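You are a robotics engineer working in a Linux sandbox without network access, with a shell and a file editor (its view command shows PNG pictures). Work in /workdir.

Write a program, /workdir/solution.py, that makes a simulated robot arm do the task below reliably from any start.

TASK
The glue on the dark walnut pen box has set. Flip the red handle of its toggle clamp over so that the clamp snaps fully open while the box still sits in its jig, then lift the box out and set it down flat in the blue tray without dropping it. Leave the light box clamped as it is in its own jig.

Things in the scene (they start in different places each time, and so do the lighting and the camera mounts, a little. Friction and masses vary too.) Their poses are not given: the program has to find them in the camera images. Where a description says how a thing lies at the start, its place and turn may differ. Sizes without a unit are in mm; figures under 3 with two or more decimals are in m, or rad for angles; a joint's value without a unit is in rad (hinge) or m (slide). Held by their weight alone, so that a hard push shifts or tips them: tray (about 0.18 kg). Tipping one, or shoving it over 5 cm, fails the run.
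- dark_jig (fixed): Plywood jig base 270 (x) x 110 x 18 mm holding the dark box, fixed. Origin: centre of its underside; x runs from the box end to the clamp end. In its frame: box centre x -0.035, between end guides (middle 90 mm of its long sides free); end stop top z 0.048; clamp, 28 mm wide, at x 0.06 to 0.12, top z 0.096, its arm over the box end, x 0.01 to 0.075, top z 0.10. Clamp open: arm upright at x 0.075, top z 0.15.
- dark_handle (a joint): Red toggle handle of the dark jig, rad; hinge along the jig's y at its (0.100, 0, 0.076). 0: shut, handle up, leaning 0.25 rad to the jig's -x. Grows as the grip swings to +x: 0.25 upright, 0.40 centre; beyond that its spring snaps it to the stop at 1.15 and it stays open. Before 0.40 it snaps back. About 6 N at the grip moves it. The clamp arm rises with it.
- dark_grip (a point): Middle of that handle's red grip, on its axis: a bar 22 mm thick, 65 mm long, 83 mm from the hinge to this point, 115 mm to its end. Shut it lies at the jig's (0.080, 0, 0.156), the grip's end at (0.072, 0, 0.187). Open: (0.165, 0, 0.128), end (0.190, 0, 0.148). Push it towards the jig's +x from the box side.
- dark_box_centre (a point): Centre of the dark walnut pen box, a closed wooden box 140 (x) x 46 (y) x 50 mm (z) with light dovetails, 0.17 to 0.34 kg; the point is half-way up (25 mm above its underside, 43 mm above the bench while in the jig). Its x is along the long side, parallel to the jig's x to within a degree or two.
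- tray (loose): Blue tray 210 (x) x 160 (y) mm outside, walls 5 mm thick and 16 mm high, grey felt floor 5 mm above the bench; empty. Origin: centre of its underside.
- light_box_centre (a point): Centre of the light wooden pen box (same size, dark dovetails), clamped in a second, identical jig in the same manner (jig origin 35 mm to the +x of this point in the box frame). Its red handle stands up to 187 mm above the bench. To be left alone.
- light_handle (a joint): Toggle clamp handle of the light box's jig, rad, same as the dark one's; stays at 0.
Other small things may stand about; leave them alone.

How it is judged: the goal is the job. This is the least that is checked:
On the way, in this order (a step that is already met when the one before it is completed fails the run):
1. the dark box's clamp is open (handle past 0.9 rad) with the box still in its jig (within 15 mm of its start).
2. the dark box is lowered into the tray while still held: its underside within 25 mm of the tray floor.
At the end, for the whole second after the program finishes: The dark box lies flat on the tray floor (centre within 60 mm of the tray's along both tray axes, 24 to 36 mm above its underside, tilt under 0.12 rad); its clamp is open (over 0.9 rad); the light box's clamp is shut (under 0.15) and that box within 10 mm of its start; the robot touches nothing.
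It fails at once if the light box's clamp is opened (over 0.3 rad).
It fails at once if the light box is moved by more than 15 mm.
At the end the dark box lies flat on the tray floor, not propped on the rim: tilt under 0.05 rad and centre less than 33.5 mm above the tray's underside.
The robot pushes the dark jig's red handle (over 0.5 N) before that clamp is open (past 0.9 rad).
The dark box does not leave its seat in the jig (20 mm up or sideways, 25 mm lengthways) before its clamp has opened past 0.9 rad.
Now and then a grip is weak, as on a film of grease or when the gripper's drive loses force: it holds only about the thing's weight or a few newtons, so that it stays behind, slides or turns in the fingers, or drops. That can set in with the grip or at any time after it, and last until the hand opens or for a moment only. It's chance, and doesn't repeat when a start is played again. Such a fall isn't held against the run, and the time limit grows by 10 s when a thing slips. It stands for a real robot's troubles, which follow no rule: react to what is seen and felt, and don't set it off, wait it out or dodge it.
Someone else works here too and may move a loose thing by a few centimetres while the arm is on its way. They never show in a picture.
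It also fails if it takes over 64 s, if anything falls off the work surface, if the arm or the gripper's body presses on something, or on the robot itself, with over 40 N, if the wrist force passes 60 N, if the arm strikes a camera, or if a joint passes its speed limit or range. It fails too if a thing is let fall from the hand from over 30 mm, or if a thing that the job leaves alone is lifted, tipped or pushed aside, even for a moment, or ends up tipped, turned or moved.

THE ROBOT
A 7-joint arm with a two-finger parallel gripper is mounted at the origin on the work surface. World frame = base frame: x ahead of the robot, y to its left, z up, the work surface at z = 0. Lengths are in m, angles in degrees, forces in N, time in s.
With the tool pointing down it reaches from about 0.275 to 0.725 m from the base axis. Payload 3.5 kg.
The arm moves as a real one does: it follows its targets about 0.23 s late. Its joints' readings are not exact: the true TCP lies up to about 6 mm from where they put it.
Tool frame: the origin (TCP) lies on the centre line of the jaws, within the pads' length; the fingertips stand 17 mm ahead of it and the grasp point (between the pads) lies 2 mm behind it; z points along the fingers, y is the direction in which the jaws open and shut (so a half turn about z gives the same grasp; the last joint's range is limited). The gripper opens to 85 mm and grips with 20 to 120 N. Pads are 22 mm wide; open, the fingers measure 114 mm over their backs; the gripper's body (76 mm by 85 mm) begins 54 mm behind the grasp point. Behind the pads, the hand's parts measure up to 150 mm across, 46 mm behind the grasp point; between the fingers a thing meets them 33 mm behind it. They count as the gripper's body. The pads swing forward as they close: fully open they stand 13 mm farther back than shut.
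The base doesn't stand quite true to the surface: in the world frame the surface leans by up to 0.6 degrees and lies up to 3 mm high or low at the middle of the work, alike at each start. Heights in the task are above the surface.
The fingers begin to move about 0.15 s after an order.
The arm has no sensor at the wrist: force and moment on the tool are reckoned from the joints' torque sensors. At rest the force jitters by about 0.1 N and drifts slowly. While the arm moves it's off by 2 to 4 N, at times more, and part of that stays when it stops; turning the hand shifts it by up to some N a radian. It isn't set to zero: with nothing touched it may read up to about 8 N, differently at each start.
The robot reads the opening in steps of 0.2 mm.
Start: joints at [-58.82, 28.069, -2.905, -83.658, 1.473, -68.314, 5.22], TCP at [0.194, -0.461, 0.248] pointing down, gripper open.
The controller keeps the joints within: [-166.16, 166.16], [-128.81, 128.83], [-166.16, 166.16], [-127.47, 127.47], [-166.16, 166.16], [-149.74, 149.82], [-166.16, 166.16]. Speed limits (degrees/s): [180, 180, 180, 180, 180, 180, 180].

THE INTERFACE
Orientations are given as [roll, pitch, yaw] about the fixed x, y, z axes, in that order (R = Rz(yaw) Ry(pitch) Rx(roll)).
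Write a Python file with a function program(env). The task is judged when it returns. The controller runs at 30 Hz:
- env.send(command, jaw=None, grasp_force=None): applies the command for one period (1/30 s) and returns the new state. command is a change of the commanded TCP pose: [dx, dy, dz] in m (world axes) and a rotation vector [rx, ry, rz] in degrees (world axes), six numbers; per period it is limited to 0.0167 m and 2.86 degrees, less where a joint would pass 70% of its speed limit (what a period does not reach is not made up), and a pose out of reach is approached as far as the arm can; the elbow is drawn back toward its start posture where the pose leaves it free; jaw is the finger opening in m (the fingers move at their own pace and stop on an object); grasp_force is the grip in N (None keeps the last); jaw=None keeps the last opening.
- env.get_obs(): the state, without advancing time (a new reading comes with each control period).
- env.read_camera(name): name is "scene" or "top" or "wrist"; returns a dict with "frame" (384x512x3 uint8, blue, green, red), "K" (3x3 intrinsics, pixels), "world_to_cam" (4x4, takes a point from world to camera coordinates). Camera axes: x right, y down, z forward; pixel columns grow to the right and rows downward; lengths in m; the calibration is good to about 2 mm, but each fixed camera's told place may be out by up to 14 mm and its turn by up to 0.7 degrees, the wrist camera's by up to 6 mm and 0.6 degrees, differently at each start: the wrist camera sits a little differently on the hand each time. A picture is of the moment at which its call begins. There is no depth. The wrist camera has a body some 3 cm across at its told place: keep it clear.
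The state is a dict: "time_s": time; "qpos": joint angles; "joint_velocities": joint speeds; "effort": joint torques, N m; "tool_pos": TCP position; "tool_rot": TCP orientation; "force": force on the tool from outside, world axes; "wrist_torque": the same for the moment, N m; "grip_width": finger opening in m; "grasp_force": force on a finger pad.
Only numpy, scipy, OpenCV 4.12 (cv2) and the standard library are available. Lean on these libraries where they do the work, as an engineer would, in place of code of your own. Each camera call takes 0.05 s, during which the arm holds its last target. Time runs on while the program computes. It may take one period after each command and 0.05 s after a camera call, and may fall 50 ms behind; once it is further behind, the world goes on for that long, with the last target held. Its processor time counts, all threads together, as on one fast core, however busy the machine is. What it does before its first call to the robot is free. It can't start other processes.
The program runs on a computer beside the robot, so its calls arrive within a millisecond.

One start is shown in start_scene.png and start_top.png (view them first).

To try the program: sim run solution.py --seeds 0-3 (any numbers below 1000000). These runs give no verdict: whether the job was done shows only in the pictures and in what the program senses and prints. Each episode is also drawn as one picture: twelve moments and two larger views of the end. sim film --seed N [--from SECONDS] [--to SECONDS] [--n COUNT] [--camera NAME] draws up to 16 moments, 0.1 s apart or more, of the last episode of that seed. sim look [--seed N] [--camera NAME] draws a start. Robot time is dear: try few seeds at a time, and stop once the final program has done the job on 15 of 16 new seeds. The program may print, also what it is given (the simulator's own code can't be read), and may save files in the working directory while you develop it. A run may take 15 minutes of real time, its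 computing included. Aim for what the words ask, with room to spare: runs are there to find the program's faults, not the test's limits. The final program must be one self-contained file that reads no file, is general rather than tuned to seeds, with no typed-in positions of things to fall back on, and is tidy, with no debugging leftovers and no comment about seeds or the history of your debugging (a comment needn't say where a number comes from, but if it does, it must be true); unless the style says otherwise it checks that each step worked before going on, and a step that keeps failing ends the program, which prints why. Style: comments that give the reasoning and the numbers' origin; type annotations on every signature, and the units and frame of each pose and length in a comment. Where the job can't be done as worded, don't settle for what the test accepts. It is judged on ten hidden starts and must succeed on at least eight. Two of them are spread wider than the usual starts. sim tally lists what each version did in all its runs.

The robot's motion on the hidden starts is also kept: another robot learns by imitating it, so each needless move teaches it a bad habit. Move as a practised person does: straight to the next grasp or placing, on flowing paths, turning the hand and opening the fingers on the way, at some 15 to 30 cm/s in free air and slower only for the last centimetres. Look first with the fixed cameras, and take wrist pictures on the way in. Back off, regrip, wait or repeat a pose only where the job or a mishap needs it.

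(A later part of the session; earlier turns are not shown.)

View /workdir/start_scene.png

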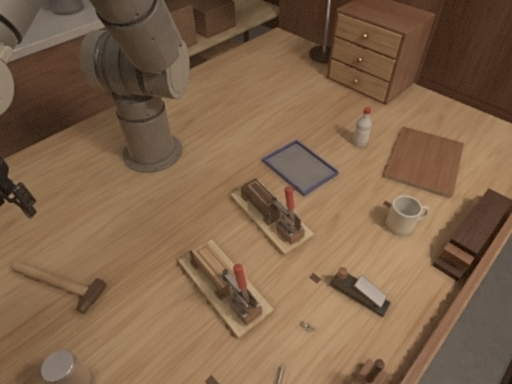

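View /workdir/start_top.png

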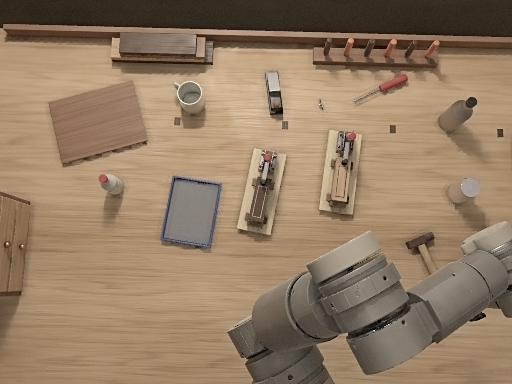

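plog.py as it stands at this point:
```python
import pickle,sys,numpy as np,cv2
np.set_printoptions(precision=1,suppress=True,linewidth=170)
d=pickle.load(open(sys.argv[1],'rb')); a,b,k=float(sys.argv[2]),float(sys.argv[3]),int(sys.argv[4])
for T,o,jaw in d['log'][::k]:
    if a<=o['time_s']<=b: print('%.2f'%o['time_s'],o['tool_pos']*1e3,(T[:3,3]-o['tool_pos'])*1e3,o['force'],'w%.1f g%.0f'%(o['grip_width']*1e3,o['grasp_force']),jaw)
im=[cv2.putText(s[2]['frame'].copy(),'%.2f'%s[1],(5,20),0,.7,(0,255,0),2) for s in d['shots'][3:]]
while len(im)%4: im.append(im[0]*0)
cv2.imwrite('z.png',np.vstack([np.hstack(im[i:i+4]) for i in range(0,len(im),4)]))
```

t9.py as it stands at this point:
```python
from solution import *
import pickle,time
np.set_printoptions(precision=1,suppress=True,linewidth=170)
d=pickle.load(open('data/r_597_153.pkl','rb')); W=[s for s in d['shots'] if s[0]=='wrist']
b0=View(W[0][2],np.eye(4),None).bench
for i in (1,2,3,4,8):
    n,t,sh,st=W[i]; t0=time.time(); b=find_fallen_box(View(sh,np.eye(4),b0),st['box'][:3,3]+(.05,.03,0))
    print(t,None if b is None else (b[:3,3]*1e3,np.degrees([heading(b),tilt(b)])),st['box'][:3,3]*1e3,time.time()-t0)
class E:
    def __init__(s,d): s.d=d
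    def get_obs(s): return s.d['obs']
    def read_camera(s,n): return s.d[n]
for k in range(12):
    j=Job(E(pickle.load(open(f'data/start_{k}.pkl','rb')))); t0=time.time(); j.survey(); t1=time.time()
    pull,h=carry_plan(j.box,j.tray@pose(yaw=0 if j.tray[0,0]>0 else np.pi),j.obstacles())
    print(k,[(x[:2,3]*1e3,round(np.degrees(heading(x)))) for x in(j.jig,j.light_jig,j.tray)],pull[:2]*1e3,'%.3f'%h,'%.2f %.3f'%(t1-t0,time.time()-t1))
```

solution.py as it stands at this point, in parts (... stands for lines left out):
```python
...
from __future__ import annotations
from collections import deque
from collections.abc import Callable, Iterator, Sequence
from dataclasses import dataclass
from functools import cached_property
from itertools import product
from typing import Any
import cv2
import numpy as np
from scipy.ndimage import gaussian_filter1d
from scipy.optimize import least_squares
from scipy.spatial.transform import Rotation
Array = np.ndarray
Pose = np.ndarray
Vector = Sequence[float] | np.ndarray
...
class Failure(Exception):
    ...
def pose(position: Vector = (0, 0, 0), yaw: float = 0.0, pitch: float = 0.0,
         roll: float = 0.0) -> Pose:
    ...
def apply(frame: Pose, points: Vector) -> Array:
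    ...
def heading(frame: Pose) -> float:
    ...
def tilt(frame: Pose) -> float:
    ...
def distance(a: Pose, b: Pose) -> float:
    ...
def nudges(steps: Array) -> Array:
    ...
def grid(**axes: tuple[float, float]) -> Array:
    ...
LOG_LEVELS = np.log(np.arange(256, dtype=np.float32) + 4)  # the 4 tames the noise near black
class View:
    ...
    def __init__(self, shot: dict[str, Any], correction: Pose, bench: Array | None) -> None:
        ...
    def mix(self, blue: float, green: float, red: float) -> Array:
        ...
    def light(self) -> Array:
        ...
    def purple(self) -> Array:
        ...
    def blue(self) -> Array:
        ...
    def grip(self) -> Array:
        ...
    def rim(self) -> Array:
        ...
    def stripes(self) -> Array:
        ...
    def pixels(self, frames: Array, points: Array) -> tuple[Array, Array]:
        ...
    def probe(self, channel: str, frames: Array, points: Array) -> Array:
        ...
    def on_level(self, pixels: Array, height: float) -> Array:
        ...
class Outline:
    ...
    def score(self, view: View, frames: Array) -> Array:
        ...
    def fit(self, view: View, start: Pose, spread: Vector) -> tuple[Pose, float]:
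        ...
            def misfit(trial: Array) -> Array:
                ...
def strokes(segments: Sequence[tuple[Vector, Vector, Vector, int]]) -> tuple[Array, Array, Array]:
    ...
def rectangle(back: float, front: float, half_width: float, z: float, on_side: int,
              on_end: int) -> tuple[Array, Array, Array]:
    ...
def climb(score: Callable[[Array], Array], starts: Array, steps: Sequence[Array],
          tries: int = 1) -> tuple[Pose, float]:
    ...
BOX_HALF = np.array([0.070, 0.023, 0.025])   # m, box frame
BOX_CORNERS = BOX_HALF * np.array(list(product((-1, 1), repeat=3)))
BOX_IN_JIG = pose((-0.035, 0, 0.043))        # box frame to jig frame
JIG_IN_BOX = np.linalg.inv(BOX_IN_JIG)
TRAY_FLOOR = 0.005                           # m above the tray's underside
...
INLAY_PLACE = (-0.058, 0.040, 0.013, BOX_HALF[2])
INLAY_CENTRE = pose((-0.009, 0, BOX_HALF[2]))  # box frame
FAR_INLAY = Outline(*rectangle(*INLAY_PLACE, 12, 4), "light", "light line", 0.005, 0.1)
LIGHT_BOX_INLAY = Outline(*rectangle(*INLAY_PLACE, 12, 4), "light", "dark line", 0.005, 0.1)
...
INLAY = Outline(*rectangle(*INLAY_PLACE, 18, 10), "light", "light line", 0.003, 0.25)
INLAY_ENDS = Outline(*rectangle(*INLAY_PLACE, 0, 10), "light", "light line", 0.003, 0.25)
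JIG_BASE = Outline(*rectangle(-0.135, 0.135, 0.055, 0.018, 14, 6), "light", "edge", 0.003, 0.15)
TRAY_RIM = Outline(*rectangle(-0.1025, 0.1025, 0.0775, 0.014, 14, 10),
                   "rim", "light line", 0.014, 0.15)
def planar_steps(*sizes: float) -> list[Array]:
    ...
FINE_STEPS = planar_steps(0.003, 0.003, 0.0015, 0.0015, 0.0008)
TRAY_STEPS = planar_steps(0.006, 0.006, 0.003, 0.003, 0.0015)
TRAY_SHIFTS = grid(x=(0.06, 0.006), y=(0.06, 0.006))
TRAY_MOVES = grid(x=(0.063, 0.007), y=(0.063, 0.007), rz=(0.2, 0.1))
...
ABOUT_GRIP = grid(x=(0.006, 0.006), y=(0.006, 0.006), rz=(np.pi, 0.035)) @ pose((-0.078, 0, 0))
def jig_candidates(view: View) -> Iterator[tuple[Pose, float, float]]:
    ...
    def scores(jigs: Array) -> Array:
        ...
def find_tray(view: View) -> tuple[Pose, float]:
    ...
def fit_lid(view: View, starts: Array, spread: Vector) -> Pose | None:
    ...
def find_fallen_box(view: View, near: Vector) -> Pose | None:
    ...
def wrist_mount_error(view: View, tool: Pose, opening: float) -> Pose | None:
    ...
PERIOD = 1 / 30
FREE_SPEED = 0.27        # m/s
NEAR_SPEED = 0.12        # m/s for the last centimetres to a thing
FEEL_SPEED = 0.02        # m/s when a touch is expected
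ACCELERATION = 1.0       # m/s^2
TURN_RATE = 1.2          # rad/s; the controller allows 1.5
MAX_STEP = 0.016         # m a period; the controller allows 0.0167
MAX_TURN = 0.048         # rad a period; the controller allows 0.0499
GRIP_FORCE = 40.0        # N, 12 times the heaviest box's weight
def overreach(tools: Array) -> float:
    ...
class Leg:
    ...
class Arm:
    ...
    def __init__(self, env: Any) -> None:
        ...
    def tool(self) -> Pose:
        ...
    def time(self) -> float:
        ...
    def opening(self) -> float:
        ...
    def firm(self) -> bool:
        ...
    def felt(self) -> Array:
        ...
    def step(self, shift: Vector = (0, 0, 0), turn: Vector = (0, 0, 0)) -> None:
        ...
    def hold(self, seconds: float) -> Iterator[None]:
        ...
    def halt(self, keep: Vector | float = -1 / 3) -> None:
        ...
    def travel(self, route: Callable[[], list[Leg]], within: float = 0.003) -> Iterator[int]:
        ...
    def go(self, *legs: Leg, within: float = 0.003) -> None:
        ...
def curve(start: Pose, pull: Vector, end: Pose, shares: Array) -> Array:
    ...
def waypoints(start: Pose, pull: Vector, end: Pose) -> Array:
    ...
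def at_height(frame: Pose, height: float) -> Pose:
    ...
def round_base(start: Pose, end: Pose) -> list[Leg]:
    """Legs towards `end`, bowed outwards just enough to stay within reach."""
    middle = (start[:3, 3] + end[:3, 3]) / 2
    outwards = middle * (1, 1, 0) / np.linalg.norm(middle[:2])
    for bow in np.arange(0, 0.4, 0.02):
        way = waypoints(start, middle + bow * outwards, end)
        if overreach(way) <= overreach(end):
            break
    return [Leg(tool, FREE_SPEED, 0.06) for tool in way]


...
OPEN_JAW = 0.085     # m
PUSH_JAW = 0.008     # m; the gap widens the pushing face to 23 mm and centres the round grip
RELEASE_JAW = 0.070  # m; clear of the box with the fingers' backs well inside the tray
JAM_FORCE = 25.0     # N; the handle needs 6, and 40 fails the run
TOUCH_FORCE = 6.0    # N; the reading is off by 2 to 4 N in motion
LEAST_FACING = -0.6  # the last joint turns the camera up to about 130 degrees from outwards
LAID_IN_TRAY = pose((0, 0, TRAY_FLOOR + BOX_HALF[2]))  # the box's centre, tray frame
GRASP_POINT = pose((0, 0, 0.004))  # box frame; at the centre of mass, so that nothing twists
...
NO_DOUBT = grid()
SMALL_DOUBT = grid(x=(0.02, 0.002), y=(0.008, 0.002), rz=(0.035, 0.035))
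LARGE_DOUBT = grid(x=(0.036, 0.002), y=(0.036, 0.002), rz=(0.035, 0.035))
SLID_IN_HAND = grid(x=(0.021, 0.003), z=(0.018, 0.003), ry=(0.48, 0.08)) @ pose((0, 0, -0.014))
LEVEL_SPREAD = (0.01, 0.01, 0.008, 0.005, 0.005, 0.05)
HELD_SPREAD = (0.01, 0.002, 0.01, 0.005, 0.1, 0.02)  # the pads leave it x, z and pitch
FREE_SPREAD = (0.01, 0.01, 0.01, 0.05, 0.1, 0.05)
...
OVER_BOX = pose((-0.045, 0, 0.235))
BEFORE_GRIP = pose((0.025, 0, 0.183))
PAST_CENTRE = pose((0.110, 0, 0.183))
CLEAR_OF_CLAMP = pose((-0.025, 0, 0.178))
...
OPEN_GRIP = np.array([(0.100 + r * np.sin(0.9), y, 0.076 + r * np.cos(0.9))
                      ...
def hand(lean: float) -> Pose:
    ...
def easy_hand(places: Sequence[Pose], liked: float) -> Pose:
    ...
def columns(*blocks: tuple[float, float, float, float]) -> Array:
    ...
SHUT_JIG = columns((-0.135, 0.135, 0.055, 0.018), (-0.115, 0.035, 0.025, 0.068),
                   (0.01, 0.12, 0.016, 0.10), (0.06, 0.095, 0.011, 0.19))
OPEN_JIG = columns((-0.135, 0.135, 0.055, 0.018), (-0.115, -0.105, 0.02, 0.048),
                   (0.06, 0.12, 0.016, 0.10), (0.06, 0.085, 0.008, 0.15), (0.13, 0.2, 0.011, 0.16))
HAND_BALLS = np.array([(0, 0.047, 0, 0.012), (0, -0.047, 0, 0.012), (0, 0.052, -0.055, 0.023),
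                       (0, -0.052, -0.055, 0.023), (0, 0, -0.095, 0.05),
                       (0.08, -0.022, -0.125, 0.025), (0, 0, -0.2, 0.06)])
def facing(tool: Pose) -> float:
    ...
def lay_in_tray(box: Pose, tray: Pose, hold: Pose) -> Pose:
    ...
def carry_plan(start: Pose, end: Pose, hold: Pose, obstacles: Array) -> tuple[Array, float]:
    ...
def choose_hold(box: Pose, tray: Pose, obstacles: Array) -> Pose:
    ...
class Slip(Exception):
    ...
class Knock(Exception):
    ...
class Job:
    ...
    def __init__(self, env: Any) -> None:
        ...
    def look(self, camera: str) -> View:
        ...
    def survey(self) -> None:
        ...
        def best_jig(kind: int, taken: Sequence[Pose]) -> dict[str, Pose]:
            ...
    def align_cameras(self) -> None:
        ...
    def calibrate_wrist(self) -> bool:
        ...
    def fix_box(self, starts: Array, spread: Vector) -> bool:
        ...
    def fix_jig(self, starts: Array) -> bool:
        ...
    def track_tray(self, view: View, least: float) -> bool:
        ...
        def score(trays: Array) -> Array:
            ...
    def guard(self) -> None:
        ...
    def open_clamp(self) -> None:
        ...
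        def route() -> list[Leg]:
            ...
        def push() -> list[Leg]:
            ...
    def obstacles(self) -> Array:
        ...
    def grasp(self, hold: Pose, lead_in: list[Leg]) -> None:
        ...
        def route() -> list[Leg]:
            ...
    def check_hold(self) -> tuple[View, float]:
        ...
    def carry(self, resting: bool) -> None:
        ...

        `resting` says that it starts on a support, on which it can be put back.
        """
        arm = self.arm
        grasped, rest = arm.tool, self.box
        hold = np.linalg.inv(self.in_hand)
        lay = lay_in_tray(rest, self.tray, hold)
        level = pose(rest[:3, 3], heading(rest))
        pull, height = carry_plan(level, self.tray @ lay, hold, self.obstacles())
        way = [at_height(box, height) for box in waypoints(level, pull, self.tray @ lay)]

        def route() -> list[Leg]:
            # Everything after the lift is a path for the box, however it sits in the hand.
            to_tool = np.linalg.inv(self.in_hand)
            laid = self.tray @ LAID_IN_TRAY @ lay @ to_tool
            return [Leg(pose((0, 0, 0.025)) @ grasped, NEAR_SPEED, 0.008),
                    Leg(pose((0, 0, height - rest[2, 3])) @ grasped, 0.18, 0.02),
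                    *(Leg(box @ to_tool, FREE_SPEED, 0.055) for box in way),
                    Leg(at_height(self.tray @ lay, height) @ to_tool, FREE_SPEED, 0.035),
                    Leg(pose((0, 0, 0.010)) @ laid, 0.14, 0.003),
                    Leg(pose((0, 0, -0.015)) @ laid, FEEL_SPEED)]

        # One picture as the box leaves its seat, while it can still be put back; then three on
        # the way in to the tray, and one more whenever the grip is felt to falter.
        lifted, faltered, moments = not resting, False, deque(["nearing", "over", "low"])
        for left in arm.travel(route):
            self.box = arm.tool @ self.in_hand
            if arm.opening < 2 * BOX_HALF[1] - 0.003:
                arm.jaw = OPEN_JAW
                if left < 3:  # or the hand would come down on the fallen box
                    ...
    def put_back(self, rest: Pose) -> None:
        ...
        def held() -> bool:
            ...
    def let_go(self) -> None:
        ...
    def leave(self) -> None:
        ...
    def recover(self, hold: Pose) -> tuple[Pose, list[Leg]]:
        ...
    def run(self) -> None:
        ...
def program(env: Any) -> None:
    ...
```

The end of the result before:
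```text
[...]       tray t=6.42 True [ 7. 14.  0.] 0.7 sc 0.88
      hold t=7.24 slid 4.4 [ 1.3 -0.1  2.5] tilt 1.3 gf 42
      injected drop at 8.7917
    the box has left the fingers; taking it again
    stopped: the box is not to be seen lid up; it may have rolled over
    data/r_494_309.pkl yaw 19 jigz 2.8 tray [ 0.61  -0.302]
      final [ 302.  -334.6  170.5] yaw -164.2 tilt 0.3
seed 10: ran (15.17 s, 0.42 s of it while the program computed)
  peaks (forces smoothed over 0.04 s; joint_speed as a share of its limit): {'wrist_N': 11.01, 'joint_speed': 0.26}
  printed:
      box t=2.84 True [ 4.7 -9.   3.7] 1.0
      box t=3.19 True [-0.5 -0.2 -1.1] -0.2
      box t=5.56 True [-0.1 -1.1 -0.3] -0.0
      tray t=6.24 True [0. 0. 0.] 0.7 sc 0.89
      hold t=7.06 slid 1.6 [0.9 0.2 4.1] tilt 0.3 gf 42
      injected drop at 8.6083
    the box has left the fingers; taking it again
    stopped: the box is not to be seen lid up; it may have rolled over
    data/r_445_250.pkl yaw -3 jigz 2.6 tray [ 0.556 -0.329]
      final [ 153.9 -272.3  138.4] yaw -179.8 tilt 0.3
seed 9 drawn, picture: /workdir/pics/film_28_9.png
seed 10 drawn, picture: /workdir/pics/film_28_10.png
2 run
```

```bash
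cd /workdir; wc solution.py; grep -n "^def \|^class \|    def " solution.py | awk -F'[ (]+' '{printf "%s %s %s; ",$1,$2,$3}'; python3 plog.py data/r_491_280.pkl 8.5 14.8 4
```

View /workdir/pics/film_28_9.png

View /workdir/pics/film_28_10.png

```text
 1110  7069 54371 solution.py
34:class Failure Exception):; 40:def pose position:; 49:def apply frame:; 54:def heading frame:; 59:def tilt frame:; 64:def distance a:; 69:def nudges steps:; 77:def grid **axes:; 91:class View: ; 98: def __init__; 108: def mix; 113: def light; 117: def purple; 122: def blue; 126: def grip; 131: def rim; 136: def stripes; 142: def pixels; 150: def probe; 155: def on_level; 164:class Outline: ; 175: def score; 188: def fit; 218: def misfit; 231:def strokes segments:; 242:def rectangle back:; 252:def climb score:; 291:def planar_steps *sizes:; 304:def jig_candidates view:; 306: def scores; 320:def find_tray view:; 333:def fit_lid view:; 341:def find_fallen_box view:; 373:def wrist_mount_error view:; 406:def overreach tools:; 419:class Leg: ; 427:class Arm: ; 430: def __init__; 439: def tool; 444: def time; 448: def opening; 453: def firm; 458: def felt; 462: def step; 471: def hold; 479: def halt; 490: def travel; 545: def go; 551:def curve start:; 561:def waypoints start:; 566:def at_height frame:; 571:def round_base start:; 617:def hand lean:; 623:def easy_hand places:; 629:def columns *blocks:; 648:def facing tool:; 653:def lay_in_tray box:; 659:def carry_plan start:; 694:def choose_hold box:; 716:class Slip Exception):; 720:class Knock Exception):; 724:class Job: ; 727: def __init__; 739: def look; 755: def survey; 762: def best_jig; 792: def align_cameras; 796: def calibrate_wrist; 803: def fix_box; 810: def fix_jig; 818: def track_tray; 820: def score; 831: def guard; 837: def open_clamp; 847: def route; 851: def push; 888: def obstacles; 892: def grasp; 903: def route; 930: def check_hold; 945: def carry; 958: def route; 1006: def put_back; 1010: def held; 1027: def let_go; 1035: def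 leave; 1052: def recover; 1079: def run; 1105:def program env:; 8.50 [454.6 276.6  52.2] [ 1.4  0.6 -0.9] [6.7 0.4 4.2] w52.0 g0 0.0
8.63 [454.6 276.9  52.3] [ 1.3  0.3 -1. ] [ 6.7  0.6 11. ] w45.5 g43 0.0
8.77 [454.6 276.9  52.3] [0.7 0.1 9.6] [7.2 0.4 4.3] w45.5 g43 0.0
8.90 [453.  275.6  57.1] [ 1.8  1.3 23.9] [ 8.9  3.1 -2.9] w45.5 g42 0.0
9.08 [453.3 276.   82.2] [ 1.4  0.9 22.8] [ 7.1 -0.5  0.5] w45.5 g42 0.0
9.22 [453.  276.  100.2] [ 1.7  0.8 37.8] [ 6.3 -0.5 -1.5] w45.5 g42 0.0
9.35 [453.1 276.1 126. ] [ 1.5  0.7 36. ] [6.6 0.9 0.3] w45.5 g42 0.0
9.48 [453.2 276.5 151.9] [ 1.3  0.3 34.1] [ 5.4  1.4 -0.8] w45.5 g42 0.0
9.62 [452.7 276.3 176.1] [ 1.8  0.5 33.9] [ 7.3  0.7 -0.9] w45.5 g42 0.0
9.75 [452.6 275.9 200.4] [ 7.6 -1.1 30.7] [ 7.3 -0.3 -0.9] w45.5 g42 0.0
9.88 [456.9 275.1 222.4] [22.8 -6.9 19.9] [ 5.8  1.7 -0.5] w45.5 g42 0.0
10.02 [471.7 270.6 237.8] [ 37.4 -16.1   3.7] [3.7 0.8 0.4] w45.5 g42 0.0
10.15 [496.2 260.  243. ] [ 41.8 -26.6  -4.5] [5.5 0.6 0.4] w45.5 g42 0.0
10.28 [523.2 241.8 241.3] [ 39.5 -34.4  -4.5] [6.7 0.3 1.9] w45.5 g42 0.0
10.42 [548.7 218.  239.4] [ 33.2 -41.   -3.5] [6.8 1.5 0.5] w45.5 g42 0.0
10.55 [570.  189.5 238. ] [ 25.7 -45.8  -2.6] [6.8 1.  0.3] w45.5 g42 0.0
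10.68 [586.5 157.5 237.4] [ 18.9 -48.3  -2.3] [6.9 1.4 0.4] w45.5 g42 0.0
10.82 [598.6 123.1 237.2] [ 13.8 -49.2  -2.3] [6.9 0.6 0.2] w45.5 g42 0.0
10.95 [606.9  88.3 236.9] [  9.  -50.2  -2.1] [6.7 1.  1.4] w45.5 g42 0.0
11.08 [611.9  52.7 236.8] [  4.7 -50.6  -2.1] [ 6.5  0.6 -0.3] w45.5 g42 0.0
11.22 [613.8  16.9 236.5] [  2.6 -50.8  -1.8] [ 7.2  1.9 -0. ] w45.5 g42 0.0
11.35 [614.1 -19.  236.4] [ -0.8 -50.7  -1.7] [6.8 1.1 0.6] w45.5 g42 0.0
11.48 [612.3 -54.8 236.3] [ -2.2 -50.8  -1.7] [ 7.1  0.4 -1.1] w45.5 g42 0.0
11.62 [609.4 -90.6 236.8] [ -4.9 -50.5  -2.1] [7.5 1.1 0.2] w45.5 g42 0.0
11.75 [ 604.7 -126.2  236.7] [ -5.9 -50.5  -2.1] [5.7 1.1 0.6] w45.5 g42 0.0
11.93 [ 596.8 -174.9  236.6] [ -5.5 -37.   -2. ] [ 7.2 -0.6  0.8] w45.5 g42 0.0
12.07 [ 590.8 -204.4  236.6] [ -9.2 -53.3  -2. ] [5.4 0.9 0.5] w45.5 g42 0.0
12.20 [ 584.  -239.6  236.6] [ -9.6 -52.2  -2.5] [7.5 0.9 1.4] w45.5 g42 0.0
12.38 [ 573.9 -286.1  234.3] [ -3.3 -23.4  -8.6] [ 6.9 -1.3  1.3] w45.5 g42 0.0
12.52 [ 570.3 -302.3  228. ] [ -0.2 -11.  -26.5] [ 4.9 -1.   2. ] w45.5 g42 0.0
12.65 [ 571.2 -309.7  211.1] [ -1.   -4.6 -28.2] [ 5.9 -0.7  2.9] w45.5 g42 0.0
12.78 [ 570.3 -310.8  189.9] [ -0.   -4.5 -25.7] [6.9 0.9 0.4] w45.5 g42 0.0
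12.92 [ 570.4 -312.7  171.7] [ -0.1  -3.6 -26.1] [5.5 1.5 1.2] w45.5 g42 0.0
13.05 [ 570.4 -313.9  153. ] [ -0.1  -3.4 -26.1] [ 6.1 -0.2  0.4] w45.5 g42 0.0
13.18 [ 570.  -316.   134.6] [  0.3  -2.3 -26.2] [6.7 0.7 0.6] w45.5 g42 0.0
13.32 [ 569.7 -317.8  116. ] [  0.7  -1.6 -26.3] [ 6.5 -0.4  1.3] w45.5 g42 0.0
13.45 [ 569.7 -318.8   97.3] [  0.7  -1.6 -26.3] [6.4 0.4 2. ] w45.5 g42 0.0
13.58 [ 569.6 -320.2   78.8] [  0.9  -1.1 -24.5] [5.8 0.7 1.8] w45.5 g42 0.0
13.77 [ 568.7 -321.    57.3] [  7.4   5.8 -10.8] [4.7 0.8 0.5] w45.5 g42 0.0
13.90 [ 571.9 -319.5   50.8] [ 8.2  8.8 -4.9] [ 5.1 -0.5 -0.1] w45.5 g42 0.0
14.03 [ 577.2 -313.7   48.3] [ 3.  3. -5.] [6.5 1.  0.4] w45.5 g42 0.0
14.17 [ 578.1 -313.    45.6] [ 2.1  2.4 -5. ] [ 5.7 -0.1  0.7] w45.5 g42 0.0
14.30 [ 578.6 -311.8   42.3] [ 1.6  1.2 -4.3] [ 6.  -0.4  1. ] w45.5 g42 0.0
14.43 [ 578.9 -311.4   39.5] [ 1.4  0.9 -4.2] [ 6.9 -0.6  0.7] w45.5 g42 0.0
14.57 [ 579.9 -312.1   39.2] [-0.7  0.1  2. ] [ 2.4  4.6 24.7] w45.5 g45 0.07
14.70 [ 580.1 -312.1   39.1] [-0.9  0.1  2.2] [ 8.4 -0.8  4.3] w47.0 g0 0.07
```

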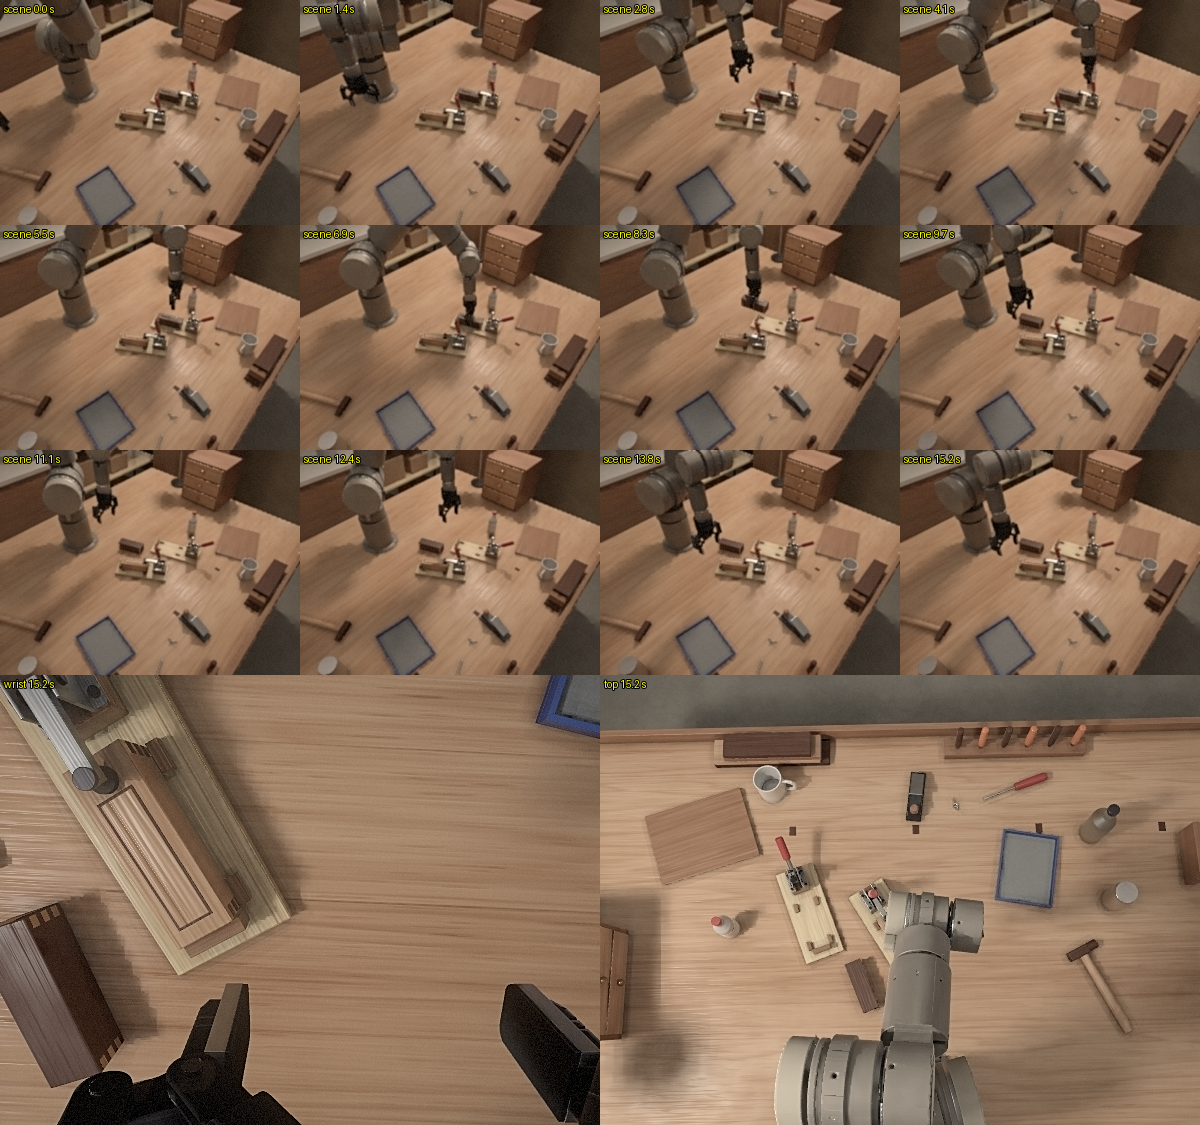

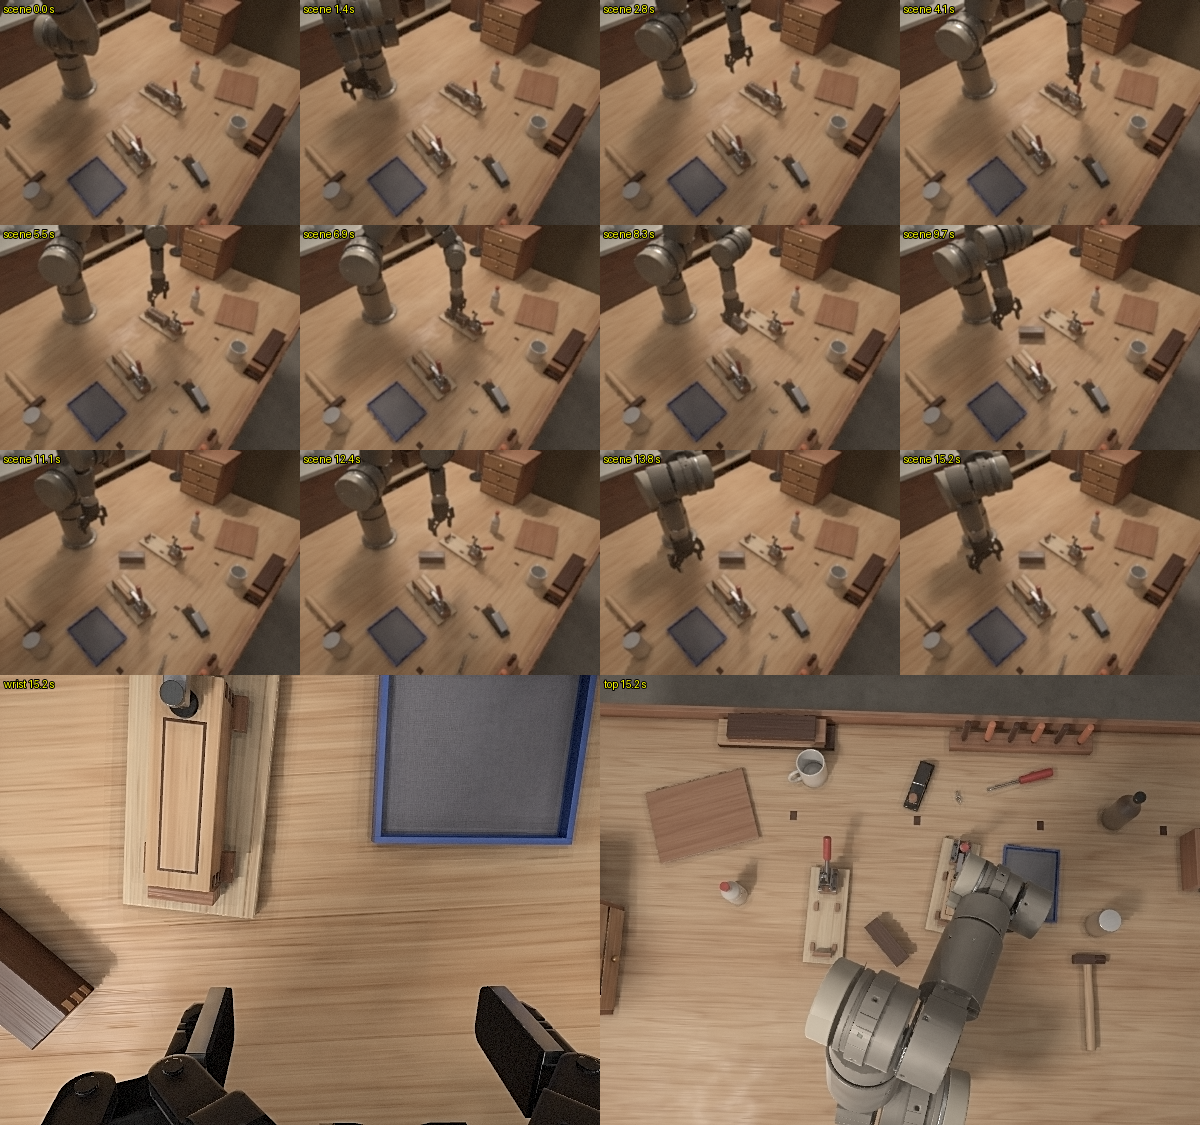

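```bash
cd /workdir; python3 - <<'E'
s=open('solution.py').read()
def rep(a,b,n=1):
    global s
    assert a in s,a
    s=s.replace(a,b) if n==0 else s.replace(a,b,n)
def cut(a,b,new):
    global s
    i=s.index(a); j=s.index(b,i) if b else len(s); s=s[:i]+new+s[j:]
cut("def carry_plan","def choose_hold",'''def carry_plan(start: Pose, end: Pose, hold: Pose, obstacles: Array) -> Array:
    """Box poses (n, 4, 4) that lead from above `start` to above `end`, round or over the jigs.

    `hold` is the tool's pose in the box frame and `obstacles` are world points (x, y, top z).
    """
    a, b = start[:3, 3], end[:3, 3]
    sideways = np.cross((0, 0, 1), b - a) / max(distance(start, end), 1e-9)
    shares = np.linspace(0, 1, 3 + int(distance(start, end) / 0.02))
    tops = obstacles[:, 2]
    half_widths = np.where(tops > 0.11, 0.075, BOX_HALF[1])  # the hand's, for what reaches it
    plans = []
    for part, bow in product((0.5, 0.15, 0.85), np.arange(-7, 8) * 0.05):
        boxes = curve(start, a + part * (b - a) + bow * sideways, end, shares)
        places = boxes[:, :2, 3]
        # Each obstacle's gap to the outline of box and hand, all along the way.
        local = np.abs((obstacles[:, :2] - places[:, None]) @ boxes[:, :2, :2])
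        gaps = np.hypot(np.maximum(local[..., 0] - BOX_HALF[0], 0),
                        np.maximum(local[..., 1] - half_widths, 0))
        # Keep 35 mm from what is not flown over, or as far as at the ends, where the box has
        # to be anyway. Fly 42 mm above the rest and the tray's rim: the fingers reach 36 mm down
        # the box, and must not be caught by it if it falls. What it starts between is left by 25.
        over = gaps < np.minimum(0.035, np.minimum(gaps[0], gaps[-1]) - 0.003)
        beside = (gaps[0] < 0.035) & (tops < a[2] + BOX_HALF[2])
        needed = np.maximum((tops * (over & ~beside)).max(axis=1), b[2] + 0.016) + 0.042
        needed[0] = max(needed[0], tops[beside].max(initial=a[2] - BOX_HALF[2]) + 0.025)
        # One arch without dips, whose flanks are no steeper than 45 degrees.
        run = np.r_[0, np.cumsum(np.linalg.norm(np.diff(places, axis=0), axis=1))]
        ramps = (needed - np.abs(run - run[:, None])).max(axis=1)
        heights = np.minimum(np.maximum.accumulate(ramps), np.maximum.accumulate(ramps[::-1])[::-1])
        boxes[:, 2, 3] = heights + BOX_HALF[2]

        # Short and low is best. Beyond 0.68 m from the base stand the tools of the bench.
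        length = heights[0] + np.hypot(np.diff(run), np.diff(heights)).sum() + heights[-1]
        strays = overreach(boxes @ hold) + max(np.hypot(*places[1:-1].T).max() - 0.68, 0.0)
        plans.append((length + heights.max() + 30 * strays + 0.01 * abs(part - 0.5), boxes))
    return min(plans, key=lambda plan: plan[0])[1]


''')
cut("def waypoints","def at_height","")
rep("        way = waypoints(start, middle + bow * outwards, end)\n","        way = curve(start, middle + bow * outwards, end, shares)\n")
rep("    for bow in np.arange(0, 0.4","    shares = np.linspace(0, 1, 2 + int(distance(start, end) / 0.05))[1:-1]\n    for bow in np.arange(0, 0.4")
cut("        level = pose(rest","        def route",'''        way = carry_plan(pose(rest[:3, 3], heading(rest)), self.tray @ lay, hold, self.obstacles())
        planned_tray = self.tray

''')
cut("            return [Leg(pose((0, 0, 0.025)) @ grasped","                    Leg(pose((0, 0, 0.010))",'''            # If the tray is moved, the path bends ever more towards its new place.
            boxes = way.copy()
            boxes[:, :3, 3] += np.outer(np.linspace(0, 1, len(way)) ** 4,
                                        self.tray[:3, 3] - planned_tray[:3, 3])
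            return [Leg(pose((0, 0, 0.02)) @ grasped, NEAR_SPEED, 0.008),
                    Leg(pose((0, 0, way[0, 2, 3] - rest[2, 3])) @ grasped, 0.18, 0.016),
                    *(Leg(tool, FREE_SPEED, 0.05) for tool in boxes[1:-1] @ to_tool),
                    Leg(boxes[-1] @ to_tool, FREE_SPEED, 0.03),
''')
rep("if left < 3:  # or","if arm.velocity[2] < 0:  # or")
open('solution.py','w').write(s)
E
cat > t12.py <<'E'
from solution import *
import pickle,time
class E:
    def __init__(s,d): s.d=d
    def get_obs(s): return s.d['obs']
    def read_camera(s,n): return s.d[n]
ims=[]
for k in range(12):
    j=Job(E(pickle.load(open(f'data/start_{k}.pkl','rb')))); j.survey(); t1=time.time()
    lay=lay_in_tray(j.box,j.tray,hand(0)); turn=easy_hand([j.box@GRASP_POINT,j.tray@LAID_IN_TRAY@lay@GRASP_POINT],.1)
    t1=time.time(); w=carry_plan(j.box,j.tray@lay,GRASP_POINT@turn,j.obstacles()); t1=time.time()-t1
    im=np.full((420,500,3),255,np.uint8); P=lambda p:(int(250-p[1]*550),int(470-p[0]*550))
    for o in j.obstacles(): cv2.circle(im,P(o),2,(0,0,255) if o[2]>.11 else (150,150,150),-1)
    for b in w[::2]: cv2.polylines(im,[np.array([P(p) for p in apply(b,BOX_CORNERS[[0,2,6,4]])])],True,(200,100,0),1)
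    cv2.polylines(im,[np.array([P(p) for p in apply(j.tray,[(.105,.08,0),(.105,-.08,0),(-.105,-.08,0),(-.105,.08,0)])])],True,(255,0,0),2)
    cv2.polylines(im,[np.array([(int(250-b[1,3]*550),int(419-b[2,3]*550)) for b in w])],False,(0,150,0),2)
    cv2.putText(im,'%d h%.3f lean%.2f %.0fms'%(k,w[:,2,3].max(),np.arcsin(turn[0,2]),t1*1e3),(5,20),0,.6,(0,0,0)); ims.append(im)
cv2.imwrite('z.png',np.vstack([np.hstack(ims[i:i+4]) for i in (0,4,8)]))
E
OPENBLAS_NUM_THREADS=1 python3 t12.py
```

View /workdir/z.png

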